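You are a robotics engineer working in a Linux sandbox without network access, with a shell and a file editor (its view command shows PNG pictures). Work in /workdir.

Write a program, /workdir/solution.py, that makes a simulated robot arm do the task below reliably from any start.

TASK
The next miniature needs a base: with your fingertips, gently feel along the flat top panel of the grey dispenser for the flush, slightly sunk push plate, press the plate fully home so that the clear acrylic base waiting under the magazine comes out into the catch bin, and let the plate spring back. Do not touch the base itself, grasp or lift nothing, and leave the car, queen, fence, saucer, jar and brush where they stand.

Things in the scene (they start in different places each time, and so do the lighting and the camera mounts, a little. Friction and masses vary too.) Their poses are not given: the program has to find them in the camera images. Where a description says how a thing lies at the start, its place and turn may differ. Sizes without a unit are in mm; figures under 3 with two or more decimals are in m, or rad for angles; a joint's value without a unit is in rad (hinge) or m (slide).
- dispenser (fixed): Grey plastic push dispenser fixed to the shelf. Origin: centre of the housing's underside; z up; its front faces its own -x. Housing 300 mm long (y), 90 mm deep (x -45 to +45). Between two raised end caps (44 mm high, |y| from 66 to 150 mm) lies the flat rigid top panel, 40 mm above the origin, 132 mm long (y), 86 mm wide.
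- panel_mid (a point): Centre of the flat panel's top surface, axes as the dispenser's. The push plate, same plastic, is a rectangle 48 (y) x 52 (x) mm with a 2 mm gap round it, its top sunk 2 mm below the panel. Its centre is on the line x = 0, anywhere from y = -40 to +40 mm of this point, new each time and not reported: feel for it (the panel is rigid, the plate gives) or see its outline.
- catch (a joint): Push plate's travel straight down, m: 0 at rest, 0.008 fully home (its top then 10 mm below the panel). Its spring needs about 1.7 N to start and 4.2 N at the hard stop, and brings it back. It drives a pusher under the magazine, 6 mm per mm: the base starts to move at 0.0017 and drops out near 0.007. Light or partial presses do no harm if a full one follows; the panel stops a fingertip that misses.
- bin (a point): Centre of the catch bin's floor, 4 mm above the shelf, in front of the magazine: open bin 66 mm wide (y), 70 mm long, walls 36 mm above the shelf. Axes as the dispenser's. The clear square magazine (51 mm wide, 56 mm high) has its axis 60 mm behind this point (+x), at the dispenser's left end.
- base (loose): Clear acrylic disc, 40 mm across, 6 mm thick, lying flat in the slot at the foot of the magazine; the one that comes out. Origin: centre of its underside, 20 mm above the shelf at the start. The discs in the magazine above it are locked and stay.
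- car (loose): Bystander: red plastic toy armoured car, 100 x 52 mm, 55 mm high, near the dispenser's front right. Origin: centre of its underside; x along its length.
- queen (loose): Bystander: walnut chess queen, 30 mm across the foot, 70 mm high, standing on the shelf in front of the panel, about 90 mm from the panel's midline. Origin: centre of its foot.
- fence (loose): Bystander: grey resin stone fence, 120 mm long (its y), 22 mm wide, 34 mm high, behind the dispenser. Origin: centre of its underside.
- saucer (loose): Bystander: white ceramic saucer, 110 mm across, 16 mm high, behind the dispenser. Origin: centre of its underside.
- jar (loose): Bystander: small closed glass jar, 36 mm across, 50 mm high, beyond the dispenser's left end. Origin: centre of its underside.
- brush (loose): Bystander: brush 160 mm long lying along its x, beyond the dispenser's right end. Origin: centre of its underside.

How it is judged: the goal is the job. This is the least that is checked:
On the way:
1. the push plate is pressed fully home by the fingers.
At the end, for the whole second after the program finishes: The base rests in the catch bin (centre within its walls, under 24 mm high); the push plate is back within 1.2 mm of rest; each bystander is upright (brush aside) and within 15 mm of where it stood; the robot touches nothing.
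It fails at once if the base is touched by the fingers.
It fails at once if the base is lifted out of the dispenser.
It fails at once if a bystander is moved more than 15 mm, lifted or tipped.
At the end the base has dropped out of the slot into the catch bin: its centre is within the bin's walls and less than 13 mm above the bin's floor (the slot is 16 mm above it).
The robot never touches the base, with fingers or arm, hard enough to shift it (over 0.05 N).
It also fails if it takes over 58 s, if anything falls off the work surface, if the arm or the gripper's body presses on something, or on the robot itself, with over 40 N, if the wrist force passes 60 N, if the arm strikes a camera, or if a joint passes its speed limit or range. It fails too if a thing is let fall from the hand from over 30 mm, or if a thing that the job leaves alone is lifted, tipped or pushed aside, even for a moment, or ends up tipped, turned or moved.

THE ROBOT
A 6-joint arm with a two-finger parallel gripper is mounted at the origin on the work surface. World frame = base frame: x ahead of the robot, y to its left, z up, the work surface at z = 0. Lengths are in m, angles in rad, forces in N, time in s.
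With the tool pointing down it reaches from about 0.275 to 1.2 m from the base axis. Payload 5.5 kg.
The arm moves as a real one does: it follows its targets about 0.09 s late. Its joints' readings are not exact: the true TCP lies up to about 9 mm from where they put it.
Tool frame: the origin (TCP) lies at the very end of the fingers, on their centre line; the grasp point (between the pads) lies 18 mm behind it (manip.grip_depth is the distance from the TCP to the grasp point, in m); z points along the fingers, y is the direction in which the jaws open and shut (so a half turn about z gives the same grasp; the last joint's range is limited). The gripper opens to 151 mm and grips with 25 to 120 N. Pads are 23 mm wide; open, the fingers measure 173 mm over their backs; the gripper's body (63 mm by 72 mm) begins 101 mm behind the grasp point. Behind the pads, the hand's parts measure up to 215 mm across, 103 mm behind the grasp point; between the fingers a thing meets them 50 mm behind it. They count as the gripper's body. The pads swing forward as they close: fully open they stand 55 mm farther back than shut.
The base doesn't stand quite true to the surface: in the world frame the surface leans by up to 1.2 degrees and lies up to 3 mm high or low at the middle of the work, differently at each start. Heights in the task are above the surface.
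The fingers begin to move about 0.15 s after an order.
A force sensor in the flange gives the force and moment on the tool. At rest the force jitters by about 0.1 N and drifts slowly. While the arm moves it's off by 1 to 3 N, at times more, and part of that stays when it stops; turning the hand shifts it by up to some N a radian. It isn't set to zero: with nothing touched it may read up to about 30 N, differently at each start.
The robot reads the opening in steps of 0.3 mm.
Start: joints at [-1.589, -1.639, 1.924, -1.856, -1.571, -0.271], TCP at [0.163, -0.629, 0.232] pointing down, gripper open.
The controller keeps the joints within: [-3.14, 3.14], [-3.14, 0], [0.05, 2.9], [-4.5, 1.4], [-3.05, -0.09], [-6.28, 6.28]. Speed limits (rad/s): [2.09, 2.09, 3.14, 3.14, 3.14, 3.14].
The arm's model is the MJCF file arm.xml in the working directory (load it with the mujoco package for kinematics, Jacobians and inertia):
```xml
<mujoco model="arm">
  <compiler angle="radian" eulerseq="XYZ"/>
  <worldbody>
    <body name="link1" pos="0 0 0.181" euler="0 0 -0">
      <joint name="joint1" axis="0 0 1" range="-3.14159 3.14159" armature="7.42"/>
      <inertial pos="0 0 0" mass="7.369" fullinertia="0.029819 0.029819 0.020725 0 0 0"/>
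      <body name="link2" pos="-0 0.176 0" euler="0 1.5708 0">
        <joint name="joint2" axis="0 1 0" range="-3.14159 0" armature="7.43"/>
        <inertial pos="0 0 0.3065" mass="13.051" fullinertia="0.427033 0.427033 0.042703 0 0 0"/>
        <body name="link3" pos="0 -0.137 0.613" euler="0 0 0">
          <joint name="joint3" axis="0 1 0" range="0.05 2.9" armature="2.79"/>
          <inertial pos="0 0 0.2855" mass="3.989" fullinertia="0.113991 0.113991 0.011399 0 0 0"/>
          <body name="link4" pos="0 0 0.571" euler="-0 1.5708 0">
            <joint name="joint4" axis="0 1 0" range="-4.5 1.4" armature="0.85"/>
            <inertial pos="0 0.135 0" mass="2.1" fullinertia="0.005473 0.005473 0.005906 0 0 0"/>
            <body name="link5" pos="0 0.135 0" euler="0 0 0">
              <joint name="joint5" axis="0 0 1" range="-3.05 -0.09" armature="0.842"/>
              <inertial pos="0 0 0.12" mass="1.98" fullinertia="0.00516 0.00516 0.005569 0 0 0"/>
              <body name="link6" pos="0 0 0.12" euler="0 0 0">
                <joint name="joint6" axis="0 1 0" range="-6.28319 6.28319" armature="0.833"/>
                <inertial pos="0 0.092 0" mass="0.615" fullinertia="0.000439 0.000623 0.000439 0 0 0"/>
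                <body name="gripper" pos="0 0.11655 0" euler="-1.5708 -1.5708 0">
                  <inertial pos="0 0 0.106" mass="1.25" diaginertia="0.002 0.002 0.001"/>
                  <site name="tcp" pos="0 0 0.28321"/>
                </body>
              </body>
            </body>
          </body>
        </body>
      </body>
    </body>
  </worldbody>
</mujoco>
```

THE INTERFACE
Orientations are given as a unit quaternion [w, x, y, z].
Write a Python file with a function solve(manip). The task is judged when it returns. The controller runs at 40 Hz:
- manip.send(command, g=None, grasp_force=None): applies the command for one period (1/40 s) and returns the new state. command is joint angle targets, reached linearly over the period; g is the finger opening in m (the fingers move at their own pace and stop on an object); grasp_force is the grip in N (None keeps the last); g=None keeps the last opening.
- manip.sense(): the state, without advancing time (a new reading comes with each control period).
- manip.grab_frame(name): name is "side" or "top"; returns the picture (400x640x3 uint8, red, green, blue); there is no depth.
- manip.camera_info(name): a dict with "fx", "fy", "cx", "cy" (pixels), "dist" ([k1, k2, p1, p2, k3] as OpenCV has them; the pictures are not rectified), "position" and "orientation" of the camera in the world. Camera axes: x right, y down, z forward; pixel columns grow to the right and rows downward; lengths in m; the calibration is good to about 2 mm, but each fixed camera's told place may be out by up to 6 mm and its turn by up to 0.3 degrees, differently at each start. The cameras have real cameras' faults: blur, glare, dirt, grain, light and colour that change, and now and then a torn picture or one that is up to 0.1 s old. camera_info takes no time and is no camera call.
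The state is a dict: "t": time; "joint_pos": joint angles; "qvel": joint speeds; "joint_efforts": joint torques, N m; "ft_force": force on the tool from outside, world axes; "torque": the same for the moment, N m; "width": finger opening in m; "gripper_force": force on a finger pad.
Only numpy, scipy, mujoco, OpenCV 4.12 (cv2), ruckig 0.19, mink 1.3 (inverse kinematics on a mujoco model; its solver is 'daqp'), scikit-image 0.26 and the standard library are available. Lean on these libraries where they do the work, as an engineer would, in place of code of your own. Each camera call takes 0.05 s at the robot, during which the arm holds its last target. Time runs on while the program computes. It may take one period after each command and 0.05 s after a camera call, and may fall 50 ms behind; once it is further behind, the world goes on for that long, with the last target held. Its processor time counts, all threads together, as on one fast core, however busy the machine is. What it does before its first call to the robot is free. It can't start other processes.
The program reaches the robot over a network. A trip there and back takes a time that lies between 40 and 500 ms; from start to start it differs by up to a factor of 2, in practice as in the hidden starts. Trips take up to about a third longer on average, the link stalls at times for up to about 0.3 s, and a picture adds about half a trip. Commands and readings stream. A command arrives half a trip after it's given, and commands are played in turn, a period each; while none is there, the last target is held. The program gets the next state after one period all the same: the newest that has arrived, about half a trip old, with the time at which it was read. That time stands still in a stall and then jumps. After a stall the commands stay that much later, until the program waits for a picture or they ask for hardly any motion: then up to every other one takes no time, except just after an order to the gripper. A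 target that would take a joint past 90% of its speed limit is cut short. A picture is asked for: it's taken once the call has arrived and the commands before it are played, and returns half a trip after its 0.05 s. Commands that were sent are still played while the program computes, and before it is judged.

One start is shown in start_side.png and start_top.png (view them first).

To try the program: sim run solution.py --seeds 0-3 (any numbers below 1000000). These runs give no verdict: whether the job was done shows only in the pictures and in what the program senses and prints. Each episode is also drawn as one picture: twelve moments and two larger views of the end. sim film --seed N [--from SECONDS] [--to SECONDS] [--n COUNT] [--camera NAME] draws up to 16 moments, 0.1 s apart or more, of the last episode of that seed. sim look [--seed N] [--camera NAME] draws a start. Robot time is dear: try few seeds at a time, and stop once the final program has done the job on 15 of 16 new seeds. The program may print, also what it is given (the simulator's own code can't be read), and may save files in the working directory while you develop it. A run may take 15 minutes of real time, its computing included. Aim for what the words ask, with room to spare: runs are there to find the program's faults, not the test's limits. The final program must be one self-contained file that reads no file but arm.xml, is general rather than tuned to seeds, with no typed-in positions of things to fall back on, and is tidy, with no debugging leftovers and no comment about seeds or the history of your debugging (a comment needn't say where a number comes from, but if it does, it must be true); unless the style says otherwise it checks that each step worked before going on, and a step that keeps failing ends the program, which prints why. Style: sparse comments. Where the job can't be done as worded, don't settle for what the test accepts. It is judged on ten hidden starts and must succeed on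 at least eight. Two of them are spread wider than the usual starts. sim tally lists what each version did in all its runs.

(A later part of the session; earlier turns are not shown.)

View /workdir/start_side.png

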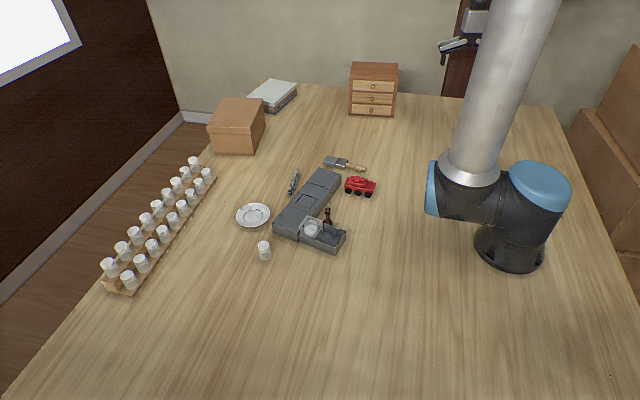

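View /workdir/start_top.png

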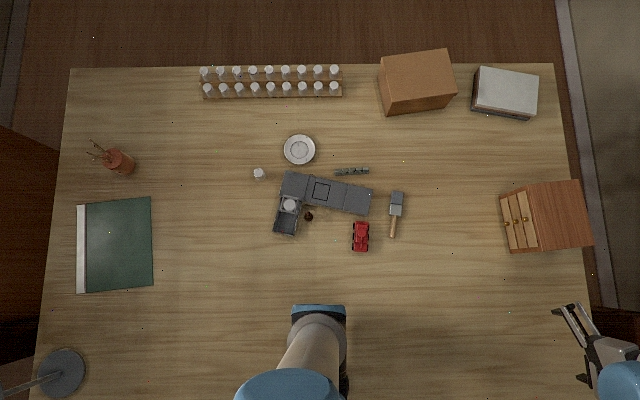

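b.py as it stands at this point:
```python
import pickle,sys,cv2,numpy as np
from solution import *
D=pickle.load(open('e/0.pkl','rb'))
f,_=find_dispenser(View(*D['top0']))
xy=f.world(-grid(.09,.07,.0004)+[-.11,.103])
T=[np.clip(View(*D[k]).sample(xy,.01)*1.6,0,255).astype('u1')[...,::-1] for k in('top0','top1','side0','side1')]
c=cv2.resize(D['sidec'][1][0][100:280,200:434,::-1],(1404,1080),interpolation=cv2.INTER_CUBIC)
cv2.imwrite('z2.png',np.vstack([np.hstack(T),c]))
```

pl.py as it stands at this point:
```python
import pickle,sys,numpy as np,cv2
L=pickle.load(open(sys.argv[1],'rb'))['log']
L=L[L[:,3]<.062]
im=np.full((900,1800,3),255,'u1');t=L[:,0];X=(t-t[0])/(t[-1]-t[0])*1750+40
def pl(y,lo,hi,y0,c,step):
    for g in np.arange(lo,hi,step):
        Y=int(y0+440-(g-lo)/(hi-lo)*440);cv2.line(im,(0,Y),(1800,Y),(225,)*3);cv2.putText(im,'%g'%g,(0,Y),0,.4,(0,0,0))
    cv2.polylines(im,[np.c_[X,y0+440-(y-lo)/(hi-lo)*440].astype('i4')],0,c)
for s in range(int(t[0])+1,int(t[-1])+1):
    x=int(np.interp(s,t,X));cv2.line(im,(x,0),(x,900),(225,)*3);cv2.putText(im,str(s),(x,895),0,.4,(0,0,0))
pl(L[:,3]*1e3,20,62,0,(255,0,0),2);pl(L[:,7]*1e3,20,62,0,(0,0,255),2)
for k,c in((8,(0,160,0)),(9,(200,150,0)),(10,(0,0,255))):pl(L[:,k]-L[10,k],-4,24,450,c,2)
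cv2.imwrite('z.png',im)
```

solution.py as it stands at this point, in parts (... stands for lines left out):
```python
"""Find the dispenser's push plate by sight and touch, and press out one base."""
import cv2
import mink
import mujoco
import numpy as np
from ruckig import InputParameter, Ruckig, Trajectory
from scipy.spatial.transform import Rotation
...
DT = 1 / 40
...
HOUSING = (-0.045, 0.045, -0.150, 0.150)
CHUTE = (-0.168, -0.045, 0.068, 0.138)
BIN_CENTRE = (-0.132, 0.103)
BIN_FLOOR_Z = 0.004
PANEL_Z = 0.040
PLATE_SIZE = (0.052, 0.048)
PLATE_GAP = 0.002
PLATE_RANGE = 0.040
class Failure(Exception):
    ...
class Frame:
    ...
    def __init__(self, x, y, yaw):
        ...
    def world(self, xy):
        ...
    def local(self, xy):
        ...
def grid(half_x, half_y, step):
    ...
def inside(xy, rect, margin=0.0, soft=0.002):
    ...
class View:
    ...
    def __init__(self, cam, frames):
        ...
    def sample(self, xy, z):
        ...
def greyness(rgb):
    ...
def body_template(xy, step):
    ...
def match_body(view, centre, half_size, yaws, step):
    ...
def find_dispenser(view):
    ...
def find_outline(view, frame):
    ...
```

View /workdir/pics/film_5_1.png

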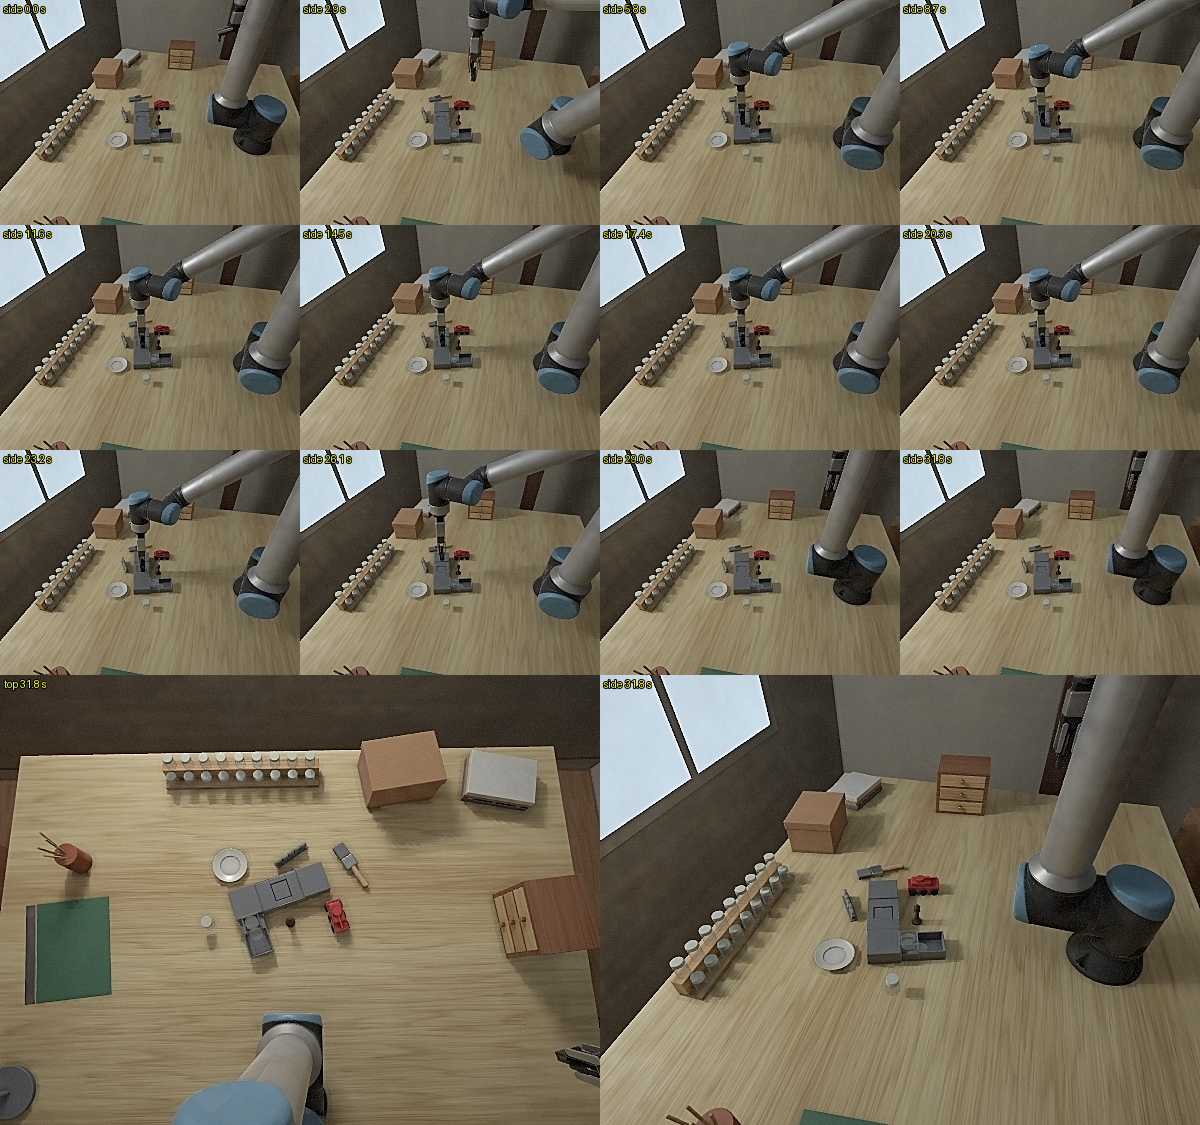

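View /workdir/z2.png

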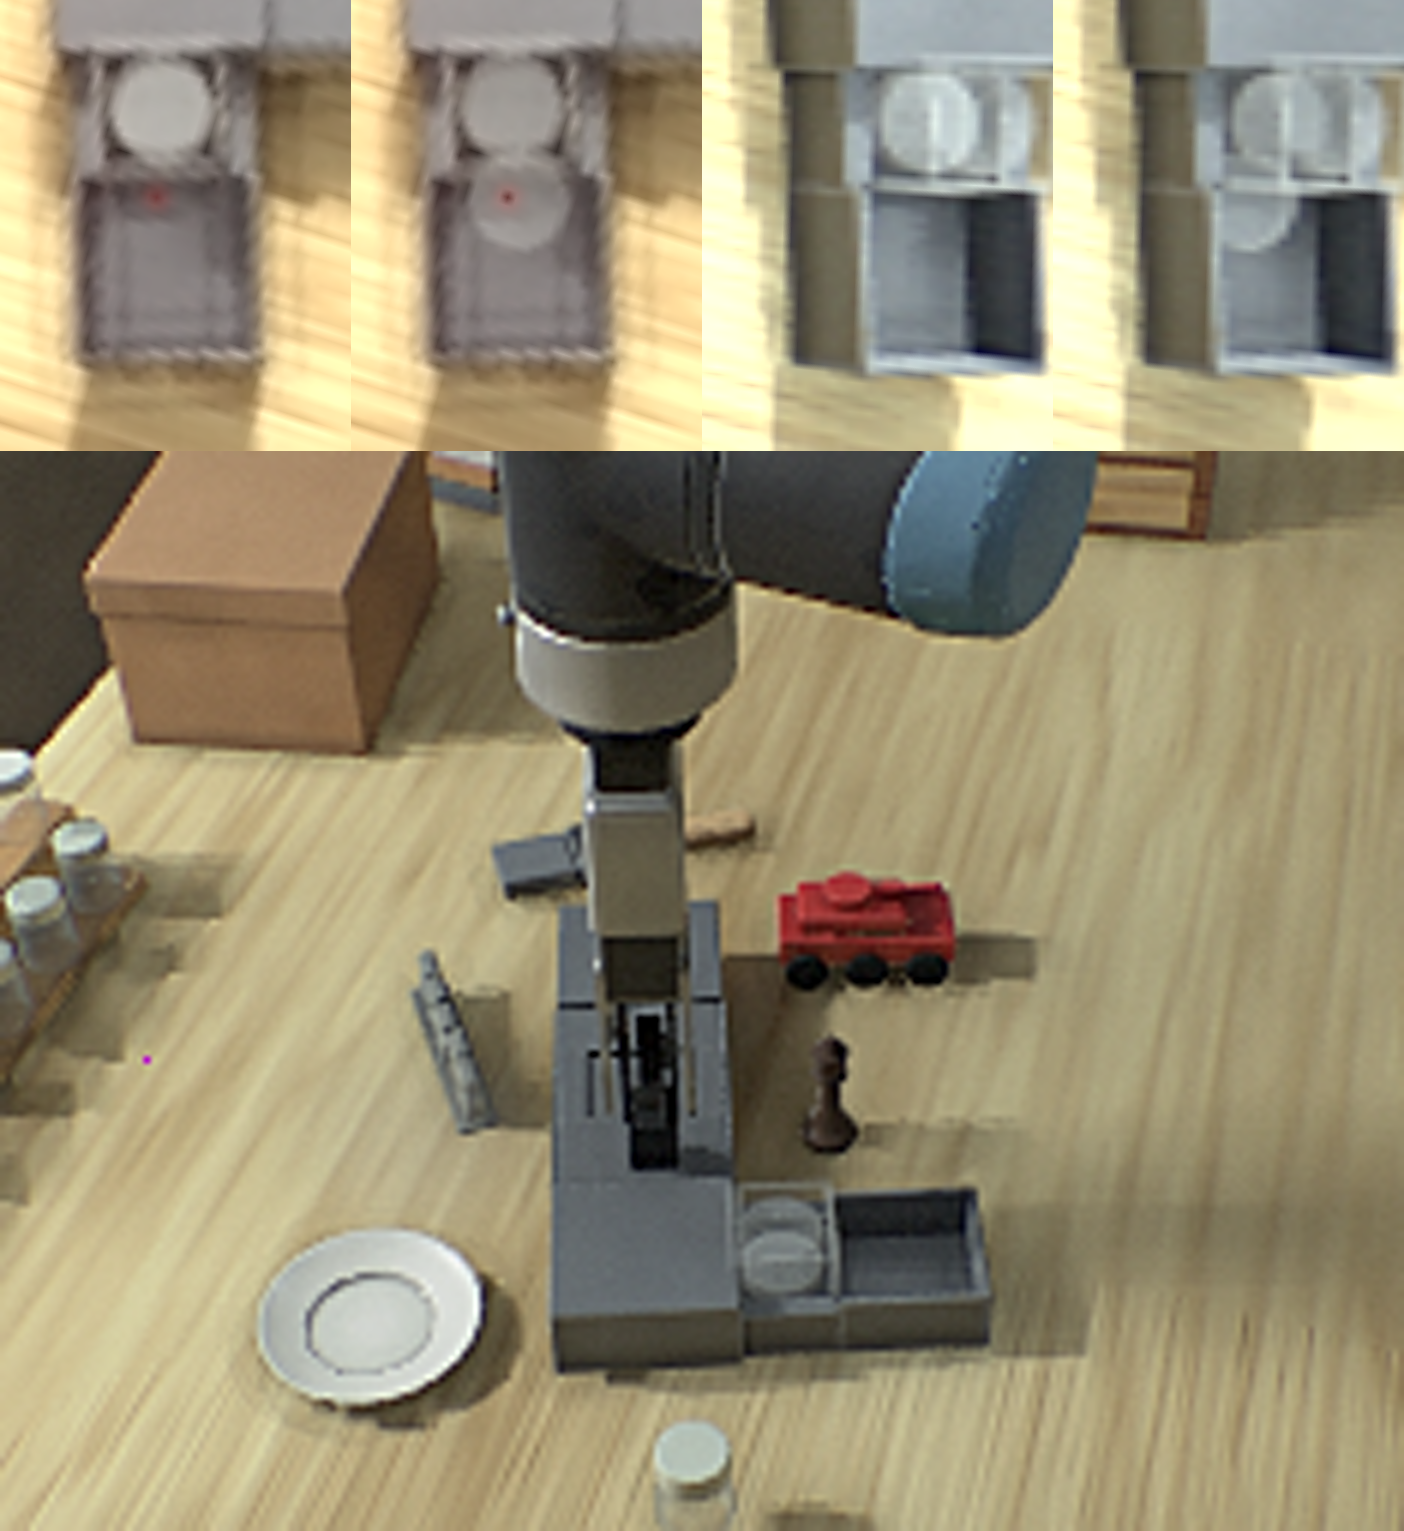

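```bash
cd /workdir; cat > solution.py <<'E'
"""Find the dispenser's push plate by sight and touch, and press out one base."""
from collections import deque

import cv2
import mink
import mujoco
import numpy as np
from ruckig import InputParameter, Ruckig, Trajectory
from scipy.spatial.transform import Rotation

cv2.setNumThreads(1)

DT = 1 / 40
DEADLINE = 50.0

# Dispenser geometry in its own frame; rectangles are (x0, x1, y0, y1).
HOUSING = (-0.045, 0.045, -0.150, 0.150)
CHUTE = (-0.168, -0.045, 0.068, 0.138)
BIN_CENTRE = np.array([-0.130, 0.103])
BIN_LENGTH = 0.070
BASE_RADIUS = 0.020
BASE_TOP_Z = 0.010
PANEL_Z = 0.040
PANEL_STRIP_X = 0.034
PLATE_SIZE = (0.052, 0.048)
PLATE_GAP = 0.002
PLATE_RANGE = 0.040

# Depths below the panel.
REST_DEPTH = 0.002
GIVE_DEPTH = 0.0045
HOME_DEPTH = 0.010

TRAVEL_Z = 0.26
HEIGHT_DOUBT = 0.016
HOVER = 0.0015
TAP_STEP = 0.011
CENTRING_STEP = 0.009
TOUCH_FORCE = 3.0
BLOCKED_FORCE = 6.5
HOME_FORCE = 10.0
MAX_LEAD = 0.0005


class Failure(Exception):
    pass


E
sed -n '/^# -.* vision/,$p' vision_part.py >> solution.py
cat >> solution.py <<'E'


def find_base(before, after, frame):
    """Returns where in the bin a pale disc has appeared, and the fit of that disc."""
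    step = 0.001
    xy = grid(0.046, 0.036, step)
    old, new = (np.log(view.sample(frame.world(BIN_CENTRE + xy), BASE_TOP_Z).mean(axis=2) + 8)
                for view in (before, after))
    radius = np.linalg.norm(grid(0.025, 0.025, step), axis=2)
    disc = np.clip((BASE_RADIUS - radius) / 0.003 + 0.5, 0, 1).astype(np.float32)
    change = cv2.copyMakeBorder(new - old - np.median(new - old), 8, 8, 8, 8, cv2.BORDER_CONSTANT)
    scores = cv2.matchTemplate(cv2.GaussianBlur(change, None, 1.5), disc, cv2.TM_CCOEFF_NORMED)
    _, fit, _, (j, i) = cv2.minMaxLoc(scores)
    return (np.array([i, j]) - np.array(scores.shape) // 2) * step, fit


def look(manip):
    return View(manip.camera_info("top"), [manip.grab_frame("top") for _ in range(3)])


def survey(manip):
    """Returns the view, the dispenser's frame and the plate's centre (None if unseen)."""
    for _ in range(3):
        view = look(manip)
        frame, fit = find_dispenser(view)
        if fit > 0.6:
            plate, fit = find_outline(view, frame)
            return view, frame, plate if fit > 0.5 else None
    raise Failure("the dispenser was not found in the top camera's pictures")


# ---------------------------------------------------------------- motion

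class Arm:
    """Moves the shut, downward-pointing fingertips; targets are (x, y, z, yaw)."""

    def __init__(self, manip, model):
        self.manip = manip
        self.ik, self.fk = mink.Configuration(model), mink.Configuration(model)
        self.task = mink.FrameTask("tcp", "site", position_cost=1.0, orientation_cost=0.5)
        self.state = manip.sense()
        self.forces = deque(maxlen=8)
        self.ik.update(np.array(self.state["joint_pos"]))
        start = self.ik.get_transform_frame_to_world("tcp", "site")
        x_axis = start.rotation().as_matrix()[:, 0]
        self.target = np.append(start.translation(), np.arctan2(x_axis[1], x_axis[0]))

    @property
    def tip(self):
        self.fk.update(np.array(self.state["joint_pos"]))
        return self.fk.get_transform_frame_to_world("tcp", "site").translation()

    def step(self, target):
        self.target = np.array(target, float)
        rot = mink.SO3.from_z_radians(target[3]) @ mink.SO3.from_x_radians(np.pi)
        self.task.set_target(mink.SE3.from_rotation_and_translation(rot, self.target[:3]))
        for _ in range(2):
            self.ik.integrate_inplace(mink.solve_ik(self.ik, [self.task], DT, "daqp", 1e-9), DT)
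        self.state = self.manip.send(self.ik.q, g=0.0)
        self.forces.append(self.state["ft_force"][2])

    def hold(self, seconds):
        for _ in range(round(seconds / DT)):
            self.step(self.target)

    def move(self, xy=None, z=None, yaw=None, speed=0.05, accel=0.3, jerk=5.0):
        goal = self.target.copy()
        for index, value in ((slice(2), xy), (2, z), (3, yaw)):
            if value is not None:
                goal[index] = value
        inp = InputParameter(4)
        inp.current_position, inp.target_position = self.target, goal
        inp.max_velocity = [speed] * 3 + [1.0]
        inp.max_acceleration = [accel] * 3 + [2.0]
        inp.max_jerk = [jerk] * 3 + [15.0]
        path = Trajectory(4)
        Ruckig(4).calculate(inp, path)
        for t in np.arange(DT, path.duration + DT, DT):
            self.step(path.at_time(min(t, path.duration))[0])

    def settle(self):
        """Waits for the readings to reach the target; returns the upward force there."""
        for _ in range(80):
            self.step(self.target)
            if np.linalg.norm(self.tip - self.target[:3]) < 0.0004:
                self.hold(0.25)
                return np.median(self.forces)
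        raise Failure("the arm did not reach its target")

    def lower(self, floor, limit, speed):
        """Creeps down; returns the height where the force passed limit, or None at floor.

        The target never leads the reading by more than MAX_LEAD, which bounds the
        contact force however late the readings come.
        """
        while self.state["t"] < DEADLINE:
            z = self.tip[2]
            if self.state["ft_force"][2] > limit:
                return z
            if z < floor:
                return None
            target = self.target.copy()
            target[2] = min(target[2], max(target[2] - speed * DT, z - MAX_LEAD))
            self.step(target)
        raise Failure("time ran out")


# ---------------------------------------------------------------- task

def tap_lines(plate):
    """Returns the first spot to touch, surely rigid, and the lines of spots to tap."""
    if plate is None:
        x, way = 0.0, 1.0
        first = np.array([PANEL_STRIP_X, 0.0])
        ys = np.linspace(-PLATE_RANGE, PLATE_RANGE, 8)
    else:
        x, way = plate[0], np.copysign(1.0, plate[1])
        first = plate - [0, 3 * way * TAP_STEP]
        ys = plate[1] + way * TAP_STEP * np.arange(-2, 2)
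        ys = np.unique(np.clip(ys, -PLATE_RANGE, PLATE_RANGE))[::int(way)]
    return first, way, [np.array([x + dx, y]) for dx in (0, 0.014, -0.014) for y in ys]


class Panel:
    """The top panel as the fingertips know it; spots are in the dispenser's frame."""

    def __init__(self, arm, frame):
        self.arm, self.frame = arm, frame
        self.z = None

    def touch(self, spot):
        """Comes down on a rigid spot to learn the panel's height."""
        arm = self.arm
        arm.move(self.frame.world(spot), TRAVEL_Z, self.frame.yaw, speed=0.45, accel=0.9)
        arm.move(z=PANEL_Z + HEIGHT_DOUBT, speed=0.25, accel=0.6)
        free = arm.settle()
        if arm.state["width"] > 0.003:
            raise Failure("the fingers did not shut")
        self.z = arm.lower(PANEL_Z - HEIGHT_DOUBT, free + TOUCH_FORCE, 0.002)
        if self.z is None:
            raise Failure("no panel was felt where the dispenser was seen")

    def gives(self, spot):
        """Taps a spot: True if the fingertips sink in, False if the panel stops them."""
        arm = self.arm
        arm.move(z=self.z + HOVER)
        arm.move(self.frame.world(spot))
        free = arm.settle()
        stop = arm.lower(self.z - REST_DEPTH + 0.0005, free + TOUCH_FORCE, 0.0012)
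        if stop is not None:
            self.z = stop
            return False
        return arm.lower(self.z - GIVE_DEPTH, free + BLOCKED_FORCE, 0.002) is None

    def feel_for_plate(self, spots, way):
        """Leaves the fingertips on the plate, clear of the edge they came over."""
        for spot in spots:
            if self.gives(spot):
                if self.gives(spot + [0, way * CENTRING_STEP]) or self.gives(spot):
                    return
        raise Failure("nothing on the panel gave way")

    def press(self):
        """Presses the plate to its stop; returns how far below the panel that was."""
        arm = self.arm
        arm.move(z=self.z - REST_DEPTH + 0.0007)
        free = arm.settle()
        # A brisk stroke sends the base clear of the slot; a slow one leaves it leaning there.
        arm.move(z=self.z - HOME_DEPTH + 0.0003, speed=0.06, accel=1.0, jerk=40.0)
        arm.hold(0.4)
        stop = arm.lower(self.z - HOME_DEPTH - 0.002, free + HOME_FORCE, 0.001)
        arm.hold(0.4)
        arm.move(z=self.z - REST_DEPTH + 0.001, speed=0.015)
        return np.inf if stop is None else self.z - stop

    def plate_is_back(self):
        """Feels for the spring's push just below the plate's rest height."""
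        arm = self.arm
        arm.move(z=self.z - REST_DEPTH + 0.001)
        free = arm.settle()
        arm.move(z=self.z - REST_DEPTH - 0.001, speed=0.004)
        return arm.settle() - free > 0.8


def dispense(manip, arm):
    before, frame, plate = survey(manip)
    first, way, spots = tap_lines(plate)
    park = arm.target.copy()
    panel = Panel(arm, frame)
    try:
        panel.touch(first)
        panel.feel_for_plate(spots, way)
        for _ in range(3):
            depth = panel.press()
            if abs(depth - HOME_DEPTH) < 0.001:
                break
        else:
            raise Failure(f"the plate stopped {depth * 1e3:.1f} mm below the panel, not at home")
        print(f"Plate pressed home, {depth * 1e3:.1f} mm below the panel.")
        if not any(panel.plate_is_back() for _ in range(3)):
            raise Failure("the plate did not spring back")
    finally:
        arm.move(z=TRAVEL_Z, speed=0.25, accel=0.6)
    arm.move(park[:2], park[2], park[3], speed=0.45, accel=0.9)
    arm.settle()
    for _ in range(3):
        place, fit = find_base(before, look(manip), frame)
        if fit > 0.5:
            clear = BIN_LENGTH / 2 - place[0] > BASE_RADIUS - 0.004
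            print("The base is in the bin" + ("." if clear else ", but leans on the slot's edge."))
            return
    raise Failure("the plate went home, but the base could not be seen in the bin")


def solve(manip):
    model = mujoco.MjModel.from_xml_path("arm.xml")
    try:
        dispense(manip, Arm(manip, model))
    except Failure as why:
        print(f"Stopped: {why}.")
E
cat > wrap.py <<'E'

import pickle,os
_solve=solve;_step=Arm.step;LOG=[];VIEWS=[];_look=look;_g=Panel.gives;_fb=find_base;_sv=survey
def step(a,t):
    _step(a,t);s=a.state;LOG.append([s['t'],*a.target,*a.tip,*s['ft_force'],*s['torque'],s['width']])
Arm.step=step
def look(m):
    v=_look(m);VIEWS.append((v.cam,[v.rgb.astype('u1')]));return v
def g(p,s):
    r=_g(p,s);print(' tap',(s*1e3).round(),r,'z %.2f t %.1f'%(p.z*1e3,p.arm.state['t']),end=';');return r
Panel.gives=g
def find_base(*a):
    r=_fb(*a);print('base',r);return r
def survey(m):
    v,f,p=_sv(m);print('disp',f.origin.round(3),round(f.yaw,2),p)
    #INJECT
    return v,f,p
def solve(m):
    _solve(m)
    n=len(os.listdir('e'))
    side=(m.camera_info('side'),[m.grab_frame('side')])
    name='e/%03d_%d.pkl'%(n,LOG[0][10]*1000%1000);print(name)
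    pickle.dump(dict(log=np.array(LOG),views=VIEWS,side=side),open(name,'wb'))
E
cat > b.py <<'E'
import pickle,sys,cv2,numpy as np
from solution import *
T=[]
for n in sys.argv[1:]:
    D=pickle.load(open(n,'rb'));V=[View(*v) for v in (D['views'][0],D['views'][-1],D['side'])]
    f,_=find_dispenser(V[0]);print(n,find_base(V[0],V[1],f),'null',find_base(V[1],V[0],f)[1])
    xy=f.world(-grid(.08,.055,.0005)+[-.11,.103])
    I=[v.sample(xy,.01) for v in V];I.insert(2,128+300*np.log((I[1]+8)/(I[0]+8)))
    T.append(np.vstack([np.clip(i*115/i.mean(),0,255).astype('u1')[...,::-1] for i in I]))
cv2.imwrite('z2.png',np.hstack(T))
E
cat solution.py wrap.py > dev.py; sim run dev.py --seeds 1-2; python b.py e/00[12]*; python pl.py e/001*
```

View /workdir/z2.png

View /workdir/z.png

```text
seed 1: ran (38.01 s, 0.06 s of it while the program computed)
  peaks (forces smoothed over 0.04 s; joint_speed as a share of its limit): {'wrist_N': 12.39, 'joint_speed': 0.53}
  printed:
    disp [0.604 0.042] 0.3 [ 0.    -0.007]
     tap [ 0. 15.] False z 43.48 t 13.5; tap [0. 4.] False z 43.41 t 16.1; tap [ 0. -7.] True z 43.41 t 21.7; tap [  0. -16.] True z 43.41 t 27.1;Plate pressed home, 10.3 mm below the panel.
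    base (array([0.019, 0.002]), 0.9341492056846619)
    The base is in the bin.
    e/002_847.pkl
seed 2: ran (35.1 s, 0.07 s of it while the program computed)
  peaks (forces smoothed over 0.04 s; joint_speed as a share of its limit): {'wrist_N': 14.59, 'joint_speed': 0.55}
  printed:
    disp [0.56  0.056] -0.29 [0.001 0.017]
     tap [ 1. -5.] False z 44.22 t 13.4; tap [1. 6.] True z 44.22 t 18.9; tap [ 1. 15.] True z 44.22 t 24.6;Plate pressed home, 9.6 mm below the panel.
    base (array([0.017, 0.006]), 0.947406530380249)
    The base is in the bin.
    e/001_726.pkl
seed 1 drawn, picture: /workdir/pics/film_7_1.png
seed 2 drawn, picture: /workdir/pics/film_7_2.png
2 run
e/001_726.pkl (array([0.017, 0.006]), 0.947406530380249) null 0.32482674717903137
e/002_847.pkl (array([0.019, 0.002]), 0.9341492056846619) null 0.3051522374153137
```

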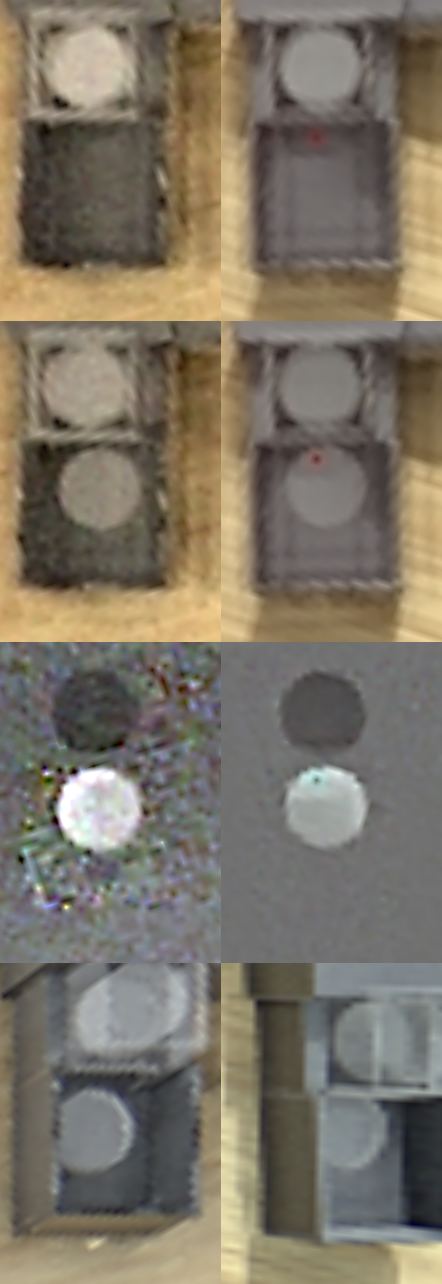

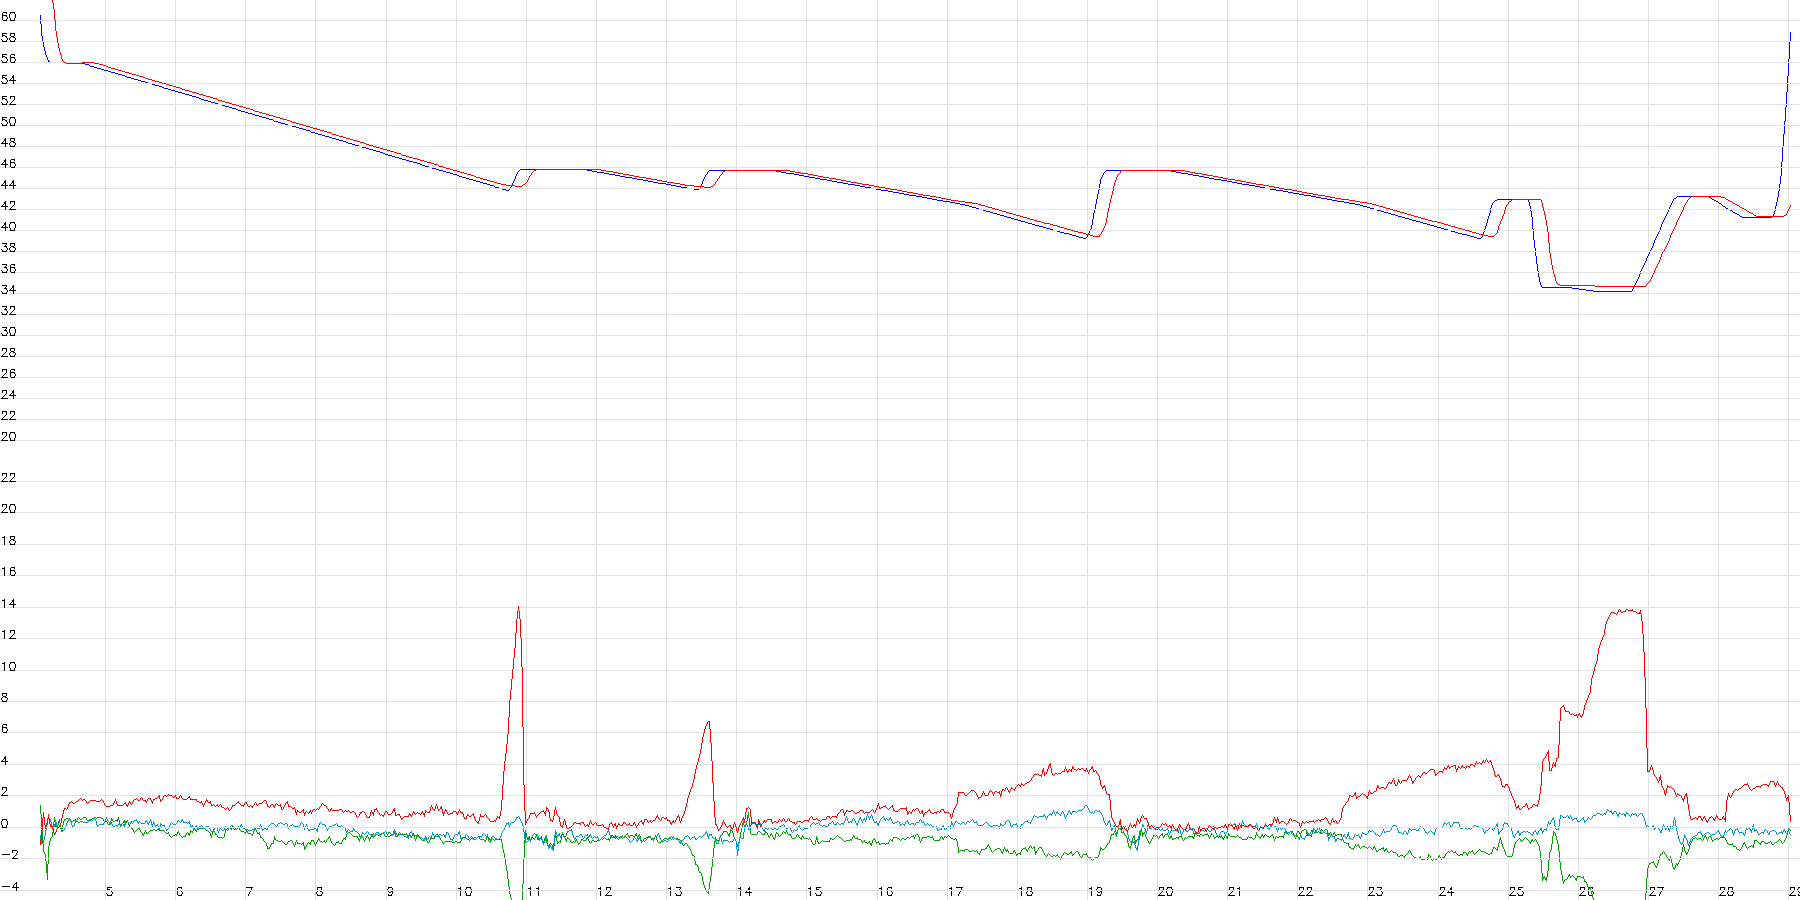

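```bash
cd /workdir; cat > st.py <<'E'
import pickle,sys,numpy as np
np.set_printoptions(precision=1,suppress=True,linewidth=200)
for n in sys.argv[1:]:
    L=pickle.load(open(n,'rb'))['log']
    dz=np.diff(L[:,3]);i=np.where((dz<-.001)&(L[1:,3]<.045))[0];i=i[L[i,0]>8][0]
    S=L[i-2:i+24];print(n);print((S[:,0]-S[0,0])*40);print(S[:,3]*1e3);print(S[:,7]*1e3);print(S[:,10]-S[0,10])
E
python st.py e/00[12]*
python - <<'E'
s=open('solution.py').read()
def rep(a,b):
    global s
    assert s.count(a)==1,a
    s=s.replace(a,b)
rep("DEADLINE = 50.0","DEADLINE = 52.0")
rep('''        for _ in range(80):
            self.step(self.target)
''','''        for _ in range(80):
            self.check_time()
            self.step(self.target)
''')
rep('''    def hold(self''','''    def check_time(self):
        if self.state["t"] > DEADLINE:
            raise Failure("time ran out")

    def hold(self''')
rep('''        while self.state["t"] < DEADLINE:
            z =''','''        while True:
            self.check_time()
            z =''')
rep('''            self.step(target)
        raise Failure("time ran out")
''','''            self.step(target)
''')
rep("np.array([PANEL_STRIP_X, 0.0])","np.array([PANEL_STRIP_X, -PLATE_RANGE])")
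a=s.index("        self.z = arm.lower(PANEL_Z");b=s.index("    def press(self)")
s=s[:a]+'''        for _ in range(4):
            self.z = arm.lower(PANEL_Z - HEIGHT_DOUBT, free + TOUCH_FORCE, 0.0018)
            if self.z is None:
                break
            # A real contact, unlike sensor drift, goes away on lifting.
            arm.hold(0.25)
            pushed = np.median(arm.forces)
            arm.move(z=self.z + HOVER)
            free = arm.settle()
            if pushed - free > TOUCH_FORCE:
                return
        raise Failure("no panel was felt where the dispenser was seen")

    def sinks(self, spot):
        """Taps a spot: True if the fingertips sink below the panel, False if it stops them."""
        arm = self.arm
        arm.move(z=self.z + HOVER)
        arm.move(self.frame.world(spot))
        self.free = arm.settle()
        stop = arm.lower(self.z - SINK_DEPTH, self.free + TOUCH_FORCE, 0.0014)
        if stop is not None:
            self.z = stop
        return stop is None

    def gives(self, spot):
        """True if the spot is sunk and yields to a light push."""
        return self.sinks(spot) and self.arm.lower(
            self.z - GIVE_DEPTH, self.free + BLOCKED_FORCE, 0.0025) is None

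    def feel_for_plate(self, spots, way):
        """Leaves the fingertips on the plate, clear of the edge they came over."""
        for spot in spots:
            if self.sinks(spot):
                if self.gives(spot + [0, way * CENTRING_STEP]) or self.gives(spot):
                    return
        raise Failure("nothing on the panel gave way")

'''+s[b:]
rep("        self.z = None\n","        self.z = self.free = None\n")
rep("REST_DEPTH = 0.002\n","SINK_DEPTH = 0.0012\nREST_DEPTH = 0.002\n")
rep("speed=0.06, accel=1.0, jerk=40.0","speed=0.09, accel=1.8, jerk=80.0")
rep("abs(depth - HOME_DEPTH) < 0.001:","abs(depth - HOME_DEPTH) < 0.0012:")
open('solution.py','w').write(s)
E
sed -i 's/Panel.gives/Panel.sinks/g' wrap.py
mkdir -p old; mv e/* old/; cat solution.py wrap.py > dev.py; sim run dev.py --seeds 3-6; python b.py e/*; python st.py e/*
```

View /workdir/z2.png

```text
e/001_726.pkl
[ 0.  1.  2.  3.  4.  5.  6.  7.  8.  9. 10. 11. 12. 13. 14. 15. 16. 17. 18. 19. 20. 21. 22. 23. 24. 25.]
[42.9 42.8 42.2 41.  39.5 38.  36.5 35.3 34.6 34.5 34.5 34.5 34.5 34.5 34.5 34.5 34.5 34.5 34.5 34.5 34.5 34.5 34.5 34.5 34.5 34.5]
[43.  43.  43.  43.  43.  43.  43.  42.9 42.8 42.4 41.7 40.7 39.5 38.2 37.  36.  35.4 35.  34.8 34.8 34.8 34.8 34.8 34.8 34.8 34.8]
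[ 0.  -0.3 -0.3 -0.2 -0.1 -0.1 -0.2  0.4  1.3  2.7  2.9  3.   3.4  2.1  2.1  2.6  2.3  2.9  2.9  6.1  6.2  6.3  5.9  5.8  5.8  5.7]
e/002_847.pkl
[ 0.  1.  2.  3.  4.  5.  6.  7.  8.  9. 10. 11. 12. 13. 14. 15. 16. 17. 18. 19. 20. 21. 22. 23. 24. 25.]
[42.1 42.  41.4 40.2 38.7 37.2 35.7 34.4 33.8 33.7 33.7 33.7 33.7 33.7 33.7 33.7 33.7 33.7 33.7 33.7 33.7 33.7 33.7 33.7 33.7 33.7]
[42.1 42.1 42.1 42.1 42.1 42.1 42.1 41.9 41.4 40.7 39.6 38.3 37.1 35.9 35.  34.5 34.2 34.  34.  33.9 33.9 33.9 33.9 33.9 33.9 33.9]
[0.  0.2 0.2 0.2 0.1 0.2 0.5 0.8 1.4 4.3 3.7 8.2 2.8 2.6 3.  3.4 4.  4.  4.2 4.3 4.1 4.3 4.2 4.3 4.1 4.2]
seed 3: ran (35.46 s, 0.07 s of it while the program computed)
  peaks (forces smoothed over 0.04 s; joint_speed as a share of its limit): {'wrist_N': 13.09, 'joint_speed': 0.54}
  printed:
    disp [0.6   0.022] 0.05 [ 0.    -0.007]
     tap [ 0. 15.] False z 42.87 t 15.4; tap [0. 4.] True z 42.87 t 18.6; tap [ 0. -5.] True z 42.87 t 21.9;Plate pressed home, 10.3 mm below the panel.
    base (array([0.009, 0.004]), 0.9623762369155884)
    The base is in the bin.
    e/002_899.pkl
seed 4: ran (32.92 s, 0.06 s of it while the program computed)
  peaks (forces smoothed over 0.04 s; joint_speed as a share of its limit): {'wrist_N': 16.7, 'joint_speed': 0.56}
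  printed:
    disp [0.544 0.048] -0.31 [ 0.001 -0.009]
     tap [ 1. 13.] False z 46.93 t 13.2; tap [1. 2.] True z 46.93 t 16.5; tap [ 1. -7.] True z 46.93 t 19.8;Plate pressed home, 10.0 mm below the panel.
    base (array([0.004, 0.005]), 0.967700719833374)
    The base is in the bin.
    e/001_521.pkl
seed 5: ran (35.57 s, 0.06 s of it while the program computed)
  peaks (forces smoothed over 0.04 s; joint_speed as a share of its limit): {'wrist_N': 11.64, 'joint_speed': 0.53}
  printed:
    disp [0.652 0.048] -0.17 [ 0.001 -0.009]
     tap [ 1. 13.] False z 45.02 t 14.3; tap [1. 2.] True z 45.02 t 17.6; tap [ 1. -7.] True z 45.02 t 20.9;Plate pressed home, 10.6 mm below the panel.
    base (array([-0.004,  0.007]), 0.8443105220794678)
    The base is in the bin.
    e/001_871.pkl
seed 6: ran (31.02 s, 0.06 s of it while the program computed)
  peaks (forces smoothed over 0.04 s; joint_speed as a share of its limit): {'wrist_N': 12.94, 'joint_speed': 0.52}
  printed:
    disp [ 0.554 -0.078] -0.1 [-0.001  0.011]
     tap [ -1. -11.] False z 46.50 t 12.6; tap [-1.  0.] True z 46.50 t 15.8; tap [-1.  9.] True z 46.50 t 19.0;Plate pressed home, 10.1 mm below the panel.
    base (array([0.01 , 0.005]), 0.8871842622756958)
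    The base is in the bin.
    e/000_640.pkl
seed 3 drawn, picture: /workdir/pics/film_11_3.png
seed 4 drawn, picture: /workdir/pics/film_11_4.png
seed 5 drawn, picture: /workdir/pics/film_11_5.png
seed 6 drawn, picture: /workdir/pics/film_11_6.png
4 run
e/000_640.pkl (array([0.01 , 0.005]), 0.8871842622756958) null 0.32820433378219604
e/001_521.pkl (array([0.004, 0.005]), 0.967700719833374) null 0.36010947823524475
e/001_871.pkl (array([-0.004,  0.007]), 0.8443105220794678) null 0.30943480134010315
e/002_899.pkl (array([0.009, 0.004]), 0.9623762369155884) null 0.3003559410572052
e/000_640.pkl
[ 0.  1.  2.  3.  4.  5.  6.  7.  8.  9. 10. 11. 12. 13. 14. 15. 16. 17. 18. 19. 20. 21. 22. 23. 24. 25.]
[45.2 45.2 45.  43.8 41.7 39.5 37.6 36.8 36.8 36.8 36.8 36.8 36.8 36.8 36.8 36.8 36.8 36.8 36.8 36.8 36.8 36.8 36.8 36.8 36.8 36.8]
[45.2 45.2 45.2 45.2 45.2 45.2 45.2 45.2 44.9 44.3 43.2 41.6 40.1 38.8 38.  37.5 37.2 37.1 37.1 37.  37.  37.  37.  37.  37.  37. ]
[ 0.  -0.2  0.  -0.1 -0.2 -0.1  0.1  0.3  1.4  8.9  4.9  3.4  2.4  2.4  2.9  3.3  4.   4.2  4.5  4.4  4.5  4.5  4.7  4.6  4.5  4.3]
e/001_521.pkl
[ 0.  1.  2.  3.  4.  5.  6.  7.  8.  9. 10. 11. 12. 13. 14. 15. 16. 17. 18. 19. 20. 21. 22. 23. 24. 25.]
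[45.6 45.6 45.4 44.2 42.1 39.9 38.1 37.3 37.2 37.2 37.2 37.2 37.2 37.2 37.2 37.2 37.2 37.2 37.2 37.2 37.2 37.2 37.2 37.2 37.2 37.2]
[45.6 45.6 45.6 45.6 45.6 45.6 45.6 45.6 45.6 45.6 45.4 44.7 43.6 42.1 40.5 39.3 38.4 37.9 37.7 37.6 37.5 37.5 37.5 37.5 37.5 37.5]
[ 0.  -0.2 -0.3 -0.4 -0.4 -0.2 -0.3 -0.2 -0.1  0.   1.1  2.   4.7  2.8  2.5  2.3  2.6  3.   2.9  3.   3.2  3.5  3.3  3.4  3.5  3.3]
e/001_871.pkl
[ 0.   0.7  2.   3.   3.7  5.   5.7  7.   8.   8.7  9.7 11.  11.7 12.7 13.7 14.7 15.7 16.7 18.  19.  20.  20.7 22.  22.7 24.  25. ]
[43.7 43.7 43.5 42.3 40.2 38.  36.1 35.4 35.3 35.3 35.3 35.3 35.3 35.3 35.3 35.3 35.3 35.3 35.3 35.3 35.3 35.3 35.3 35.3 35.3 35.3]
[43.7 43.7 43.7 43.7 43.7 43.7 43.7 43.7 43.7 43.7 43.5 42.5 41.7 40.2 38.7 37.4 36.5 36.  35.7 35.6 35.6 35.5 35.5 35.5 35.6 35.6]
[ 0.  -0.2 -0.  -0.1  0.1 -0.1 -0.3 -0.2  0.1  0.1  0.7  4.1  1.3  0.4 -0.9 -0.6  2.2  2.9  2.8  3.4  3.1  3.2  3.2  3.4  3.2  3.1]
e/002_899.pkl
[ 0.  1.  2.  3.  4.  5.  6.  7.  8.  9. 10. 11. 12. 13. 14. 15. 16. 17. 18. 19. 20. 21. 22. 23. 24. 25.]
[41.6 41.6 41.4 40.2 38.1 35.8 34.  33.2 33.2 33.2 33.2 33.2 33.2 33.2 33.2 33.2 33.2 33.2 33.2 33.2 33.2 33.2 33.2 33.2 33.2 33.1]
[41.6 41.6 41.6 41.6 41.6 41.6 41.6 41.6 41.5 41.4 40.9 40.  38.6 37.  35.6 34.6 34.  33.7 33.5 33.5 33.4 33.4 33.4 33.4 33.4 33.4]
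[0.  0.1 0.1 0.  0.2 0.2 0.2 0.  0.3 1.1 1.7 3.  2.9 2.7 0.8 1.8 3.2 3.1 3.5 3.2 3.3 3.5 3.5 3.7 3.3 3.8]
```

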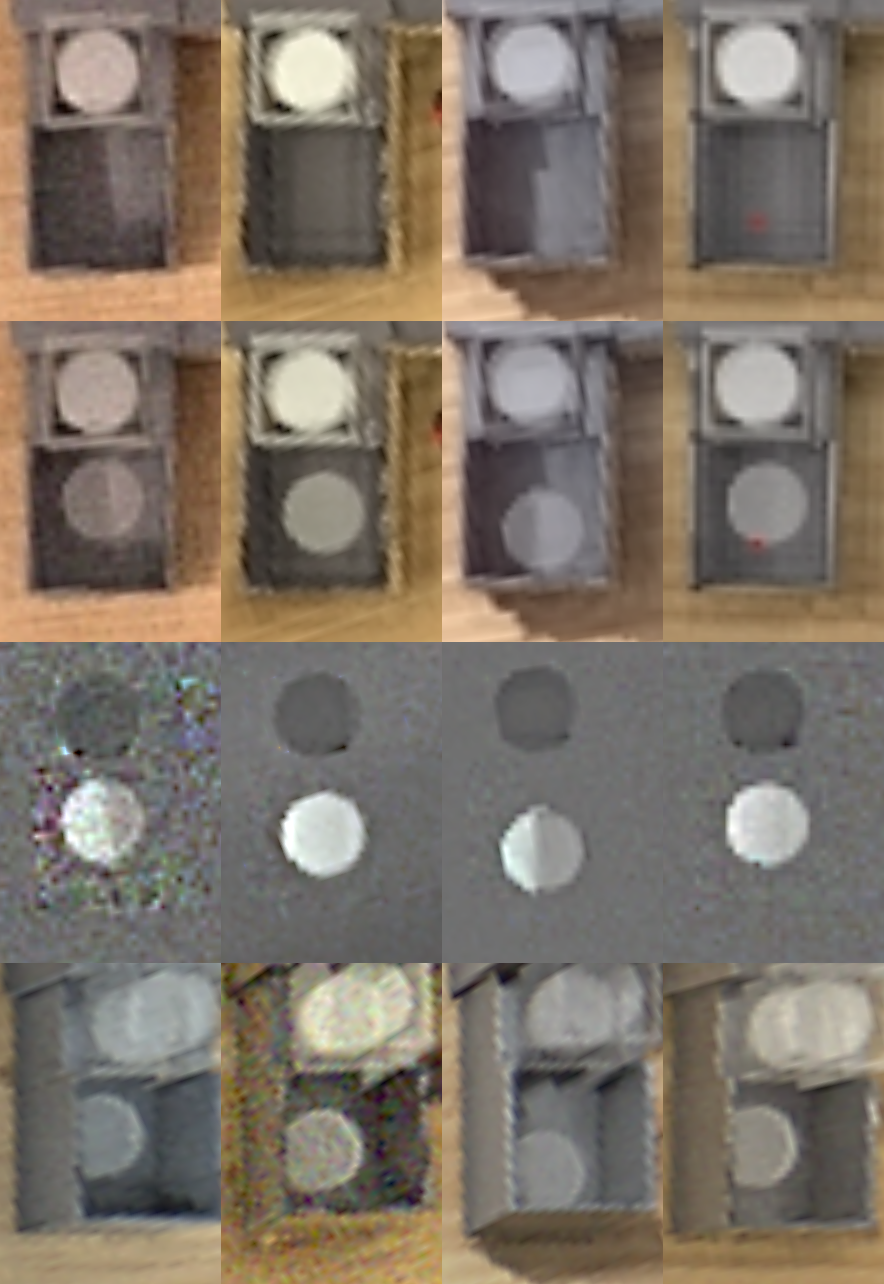

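```bash
cd /workdir; python - <<'E'
import pickle
from solution import *
D=pickle.load(open('old/0.pkl','rb'));a,b=View(*D['top0']),View(*D['top1']);f,_=find_dispenser(a);print('leaning',find_base(a,b,f))
import glob
for n in glob.glob('d/*'):
    c,I=pickle.load(open(n,'rb'))['top'];a,b=View(c,I[:2]),View(c,I[2:]);print('empty',find_base(a,b,find_dispenser(a)[0])[1])
s=open('solution.py').read()
s=s.replace("HEIGHT_DOUBT = 0.016","HEIGHT_DOUBT = 0.018").replace("BIN_LENGTH = 0.070\n","LEANING_X = 0.022\n")
s=s.replace('''            clear = BIN_LENGTH / 2 - place[0] > BASE_RADIUS - 0.004
''','''            clear = place[0] < LEANING_X
''')
open('solution.py','w').write(s)
E
mv e/* old/
t(){ cat solution.py wrap.py | sed "s/#INJECT/$1/" > inj.py; sim run inj.py --seeds $2; }
t "p=p+[.022,0]" 7; t "p=None" 8; t "f=Frame(*f.world([0,-.012*np.sign(p[1])]),f.yaw)" 9; python b.py e/*
```

View /workdir/z2.png

```text
leaning (array([0.029, 0.003]), 0.8603765368461609)
empty 0.27245447039604187
empty 0.2791145443916321
empty 0.2647169828414917
empty 0.32617926597595215
seed 7: ran (33.03 s, 0.06 s of it while the program computed)
  peaks (forces smoothed over 0.04 s; joint_speed as a share of its limit): {'wrist_N': 14.52, 'joint_speed': 0.56}
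  printed:
    disp [0.508 0.022] -0.19 [0.001 0.03 ]
     tap [23.  8.] False z 45.73 t 14.6; tap [23. 19.] True z 45.73 t 17.8; tap [23. 28.] True z 45.73 t 21.0;Plate pressed home, 9.6 mm below the panel.
    base (array([0.007, 0.007]), 0.9397825002670288)
    The base is in the bin.
    e/000_415.pkl
seed 7 drawn, picture: /workdir/pics/film_12_7.png
1 run
seed 8: ran (38.36 s, 0.05 s of it while the program computed)
  peaks (forces smoothed over 0.04 s; joint_speed as a share of its limit): {'wrist_N': 15.65, 'joint_speed': 0.65}
  printed:
    disp [0.468 0.206] 0.19 [-0.001 -0.01 ]
     tap [  0. -40.] False z 44.06 t 16.3; tap [  0. -29.] False z 43.98 t 18.8; tap [  0. -17.] True z 43.98 t 22.1; tap [ 0. -8.] True z 43.98 t 25.3;Plate pressed home, 10.1 mm below the panel.
    base (array([0.008, 0.004]), 0.9682148694992065)
    The base is in the bin.
    e/001_954.pkl
seed 8 drawn, picture: /workdir/pics/film_13_8.png
1 run
seed 9: ran (55.0 s, 0.06 s of it while the program computed)
  peaks (forces smoothed over 0.04 s; joint_speed as a share of its limit): {'wrist_N': 8.9, 'joint_speed': 0.38}
  printed:
    disp [ 0.684 -0.14 ] 0.17 [0.    0.033]
     tap [ 0. 11.] False z 42.98 t 16.0; tap [ 0. 22.] True z 42.98 t 19.1; tap [ 0. 31.] True z 42.98 t 22.3;Stopped: time ran out.
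    e/002_348.pkl
seed 9 drawn, picture: /workdir/pics/film_14_9.png
1 run
e/000_415.pkl (array([0.007, 0.007]), 0.9397825002670288) null 0.315538227558136
e/001_954.pkl (array([0.008, 0.004]), 0.9682148694992065) null 0.31002292037010193
e/002_348.pkl (array([-0.029, -0.019]), 0.0) null 0.0
```

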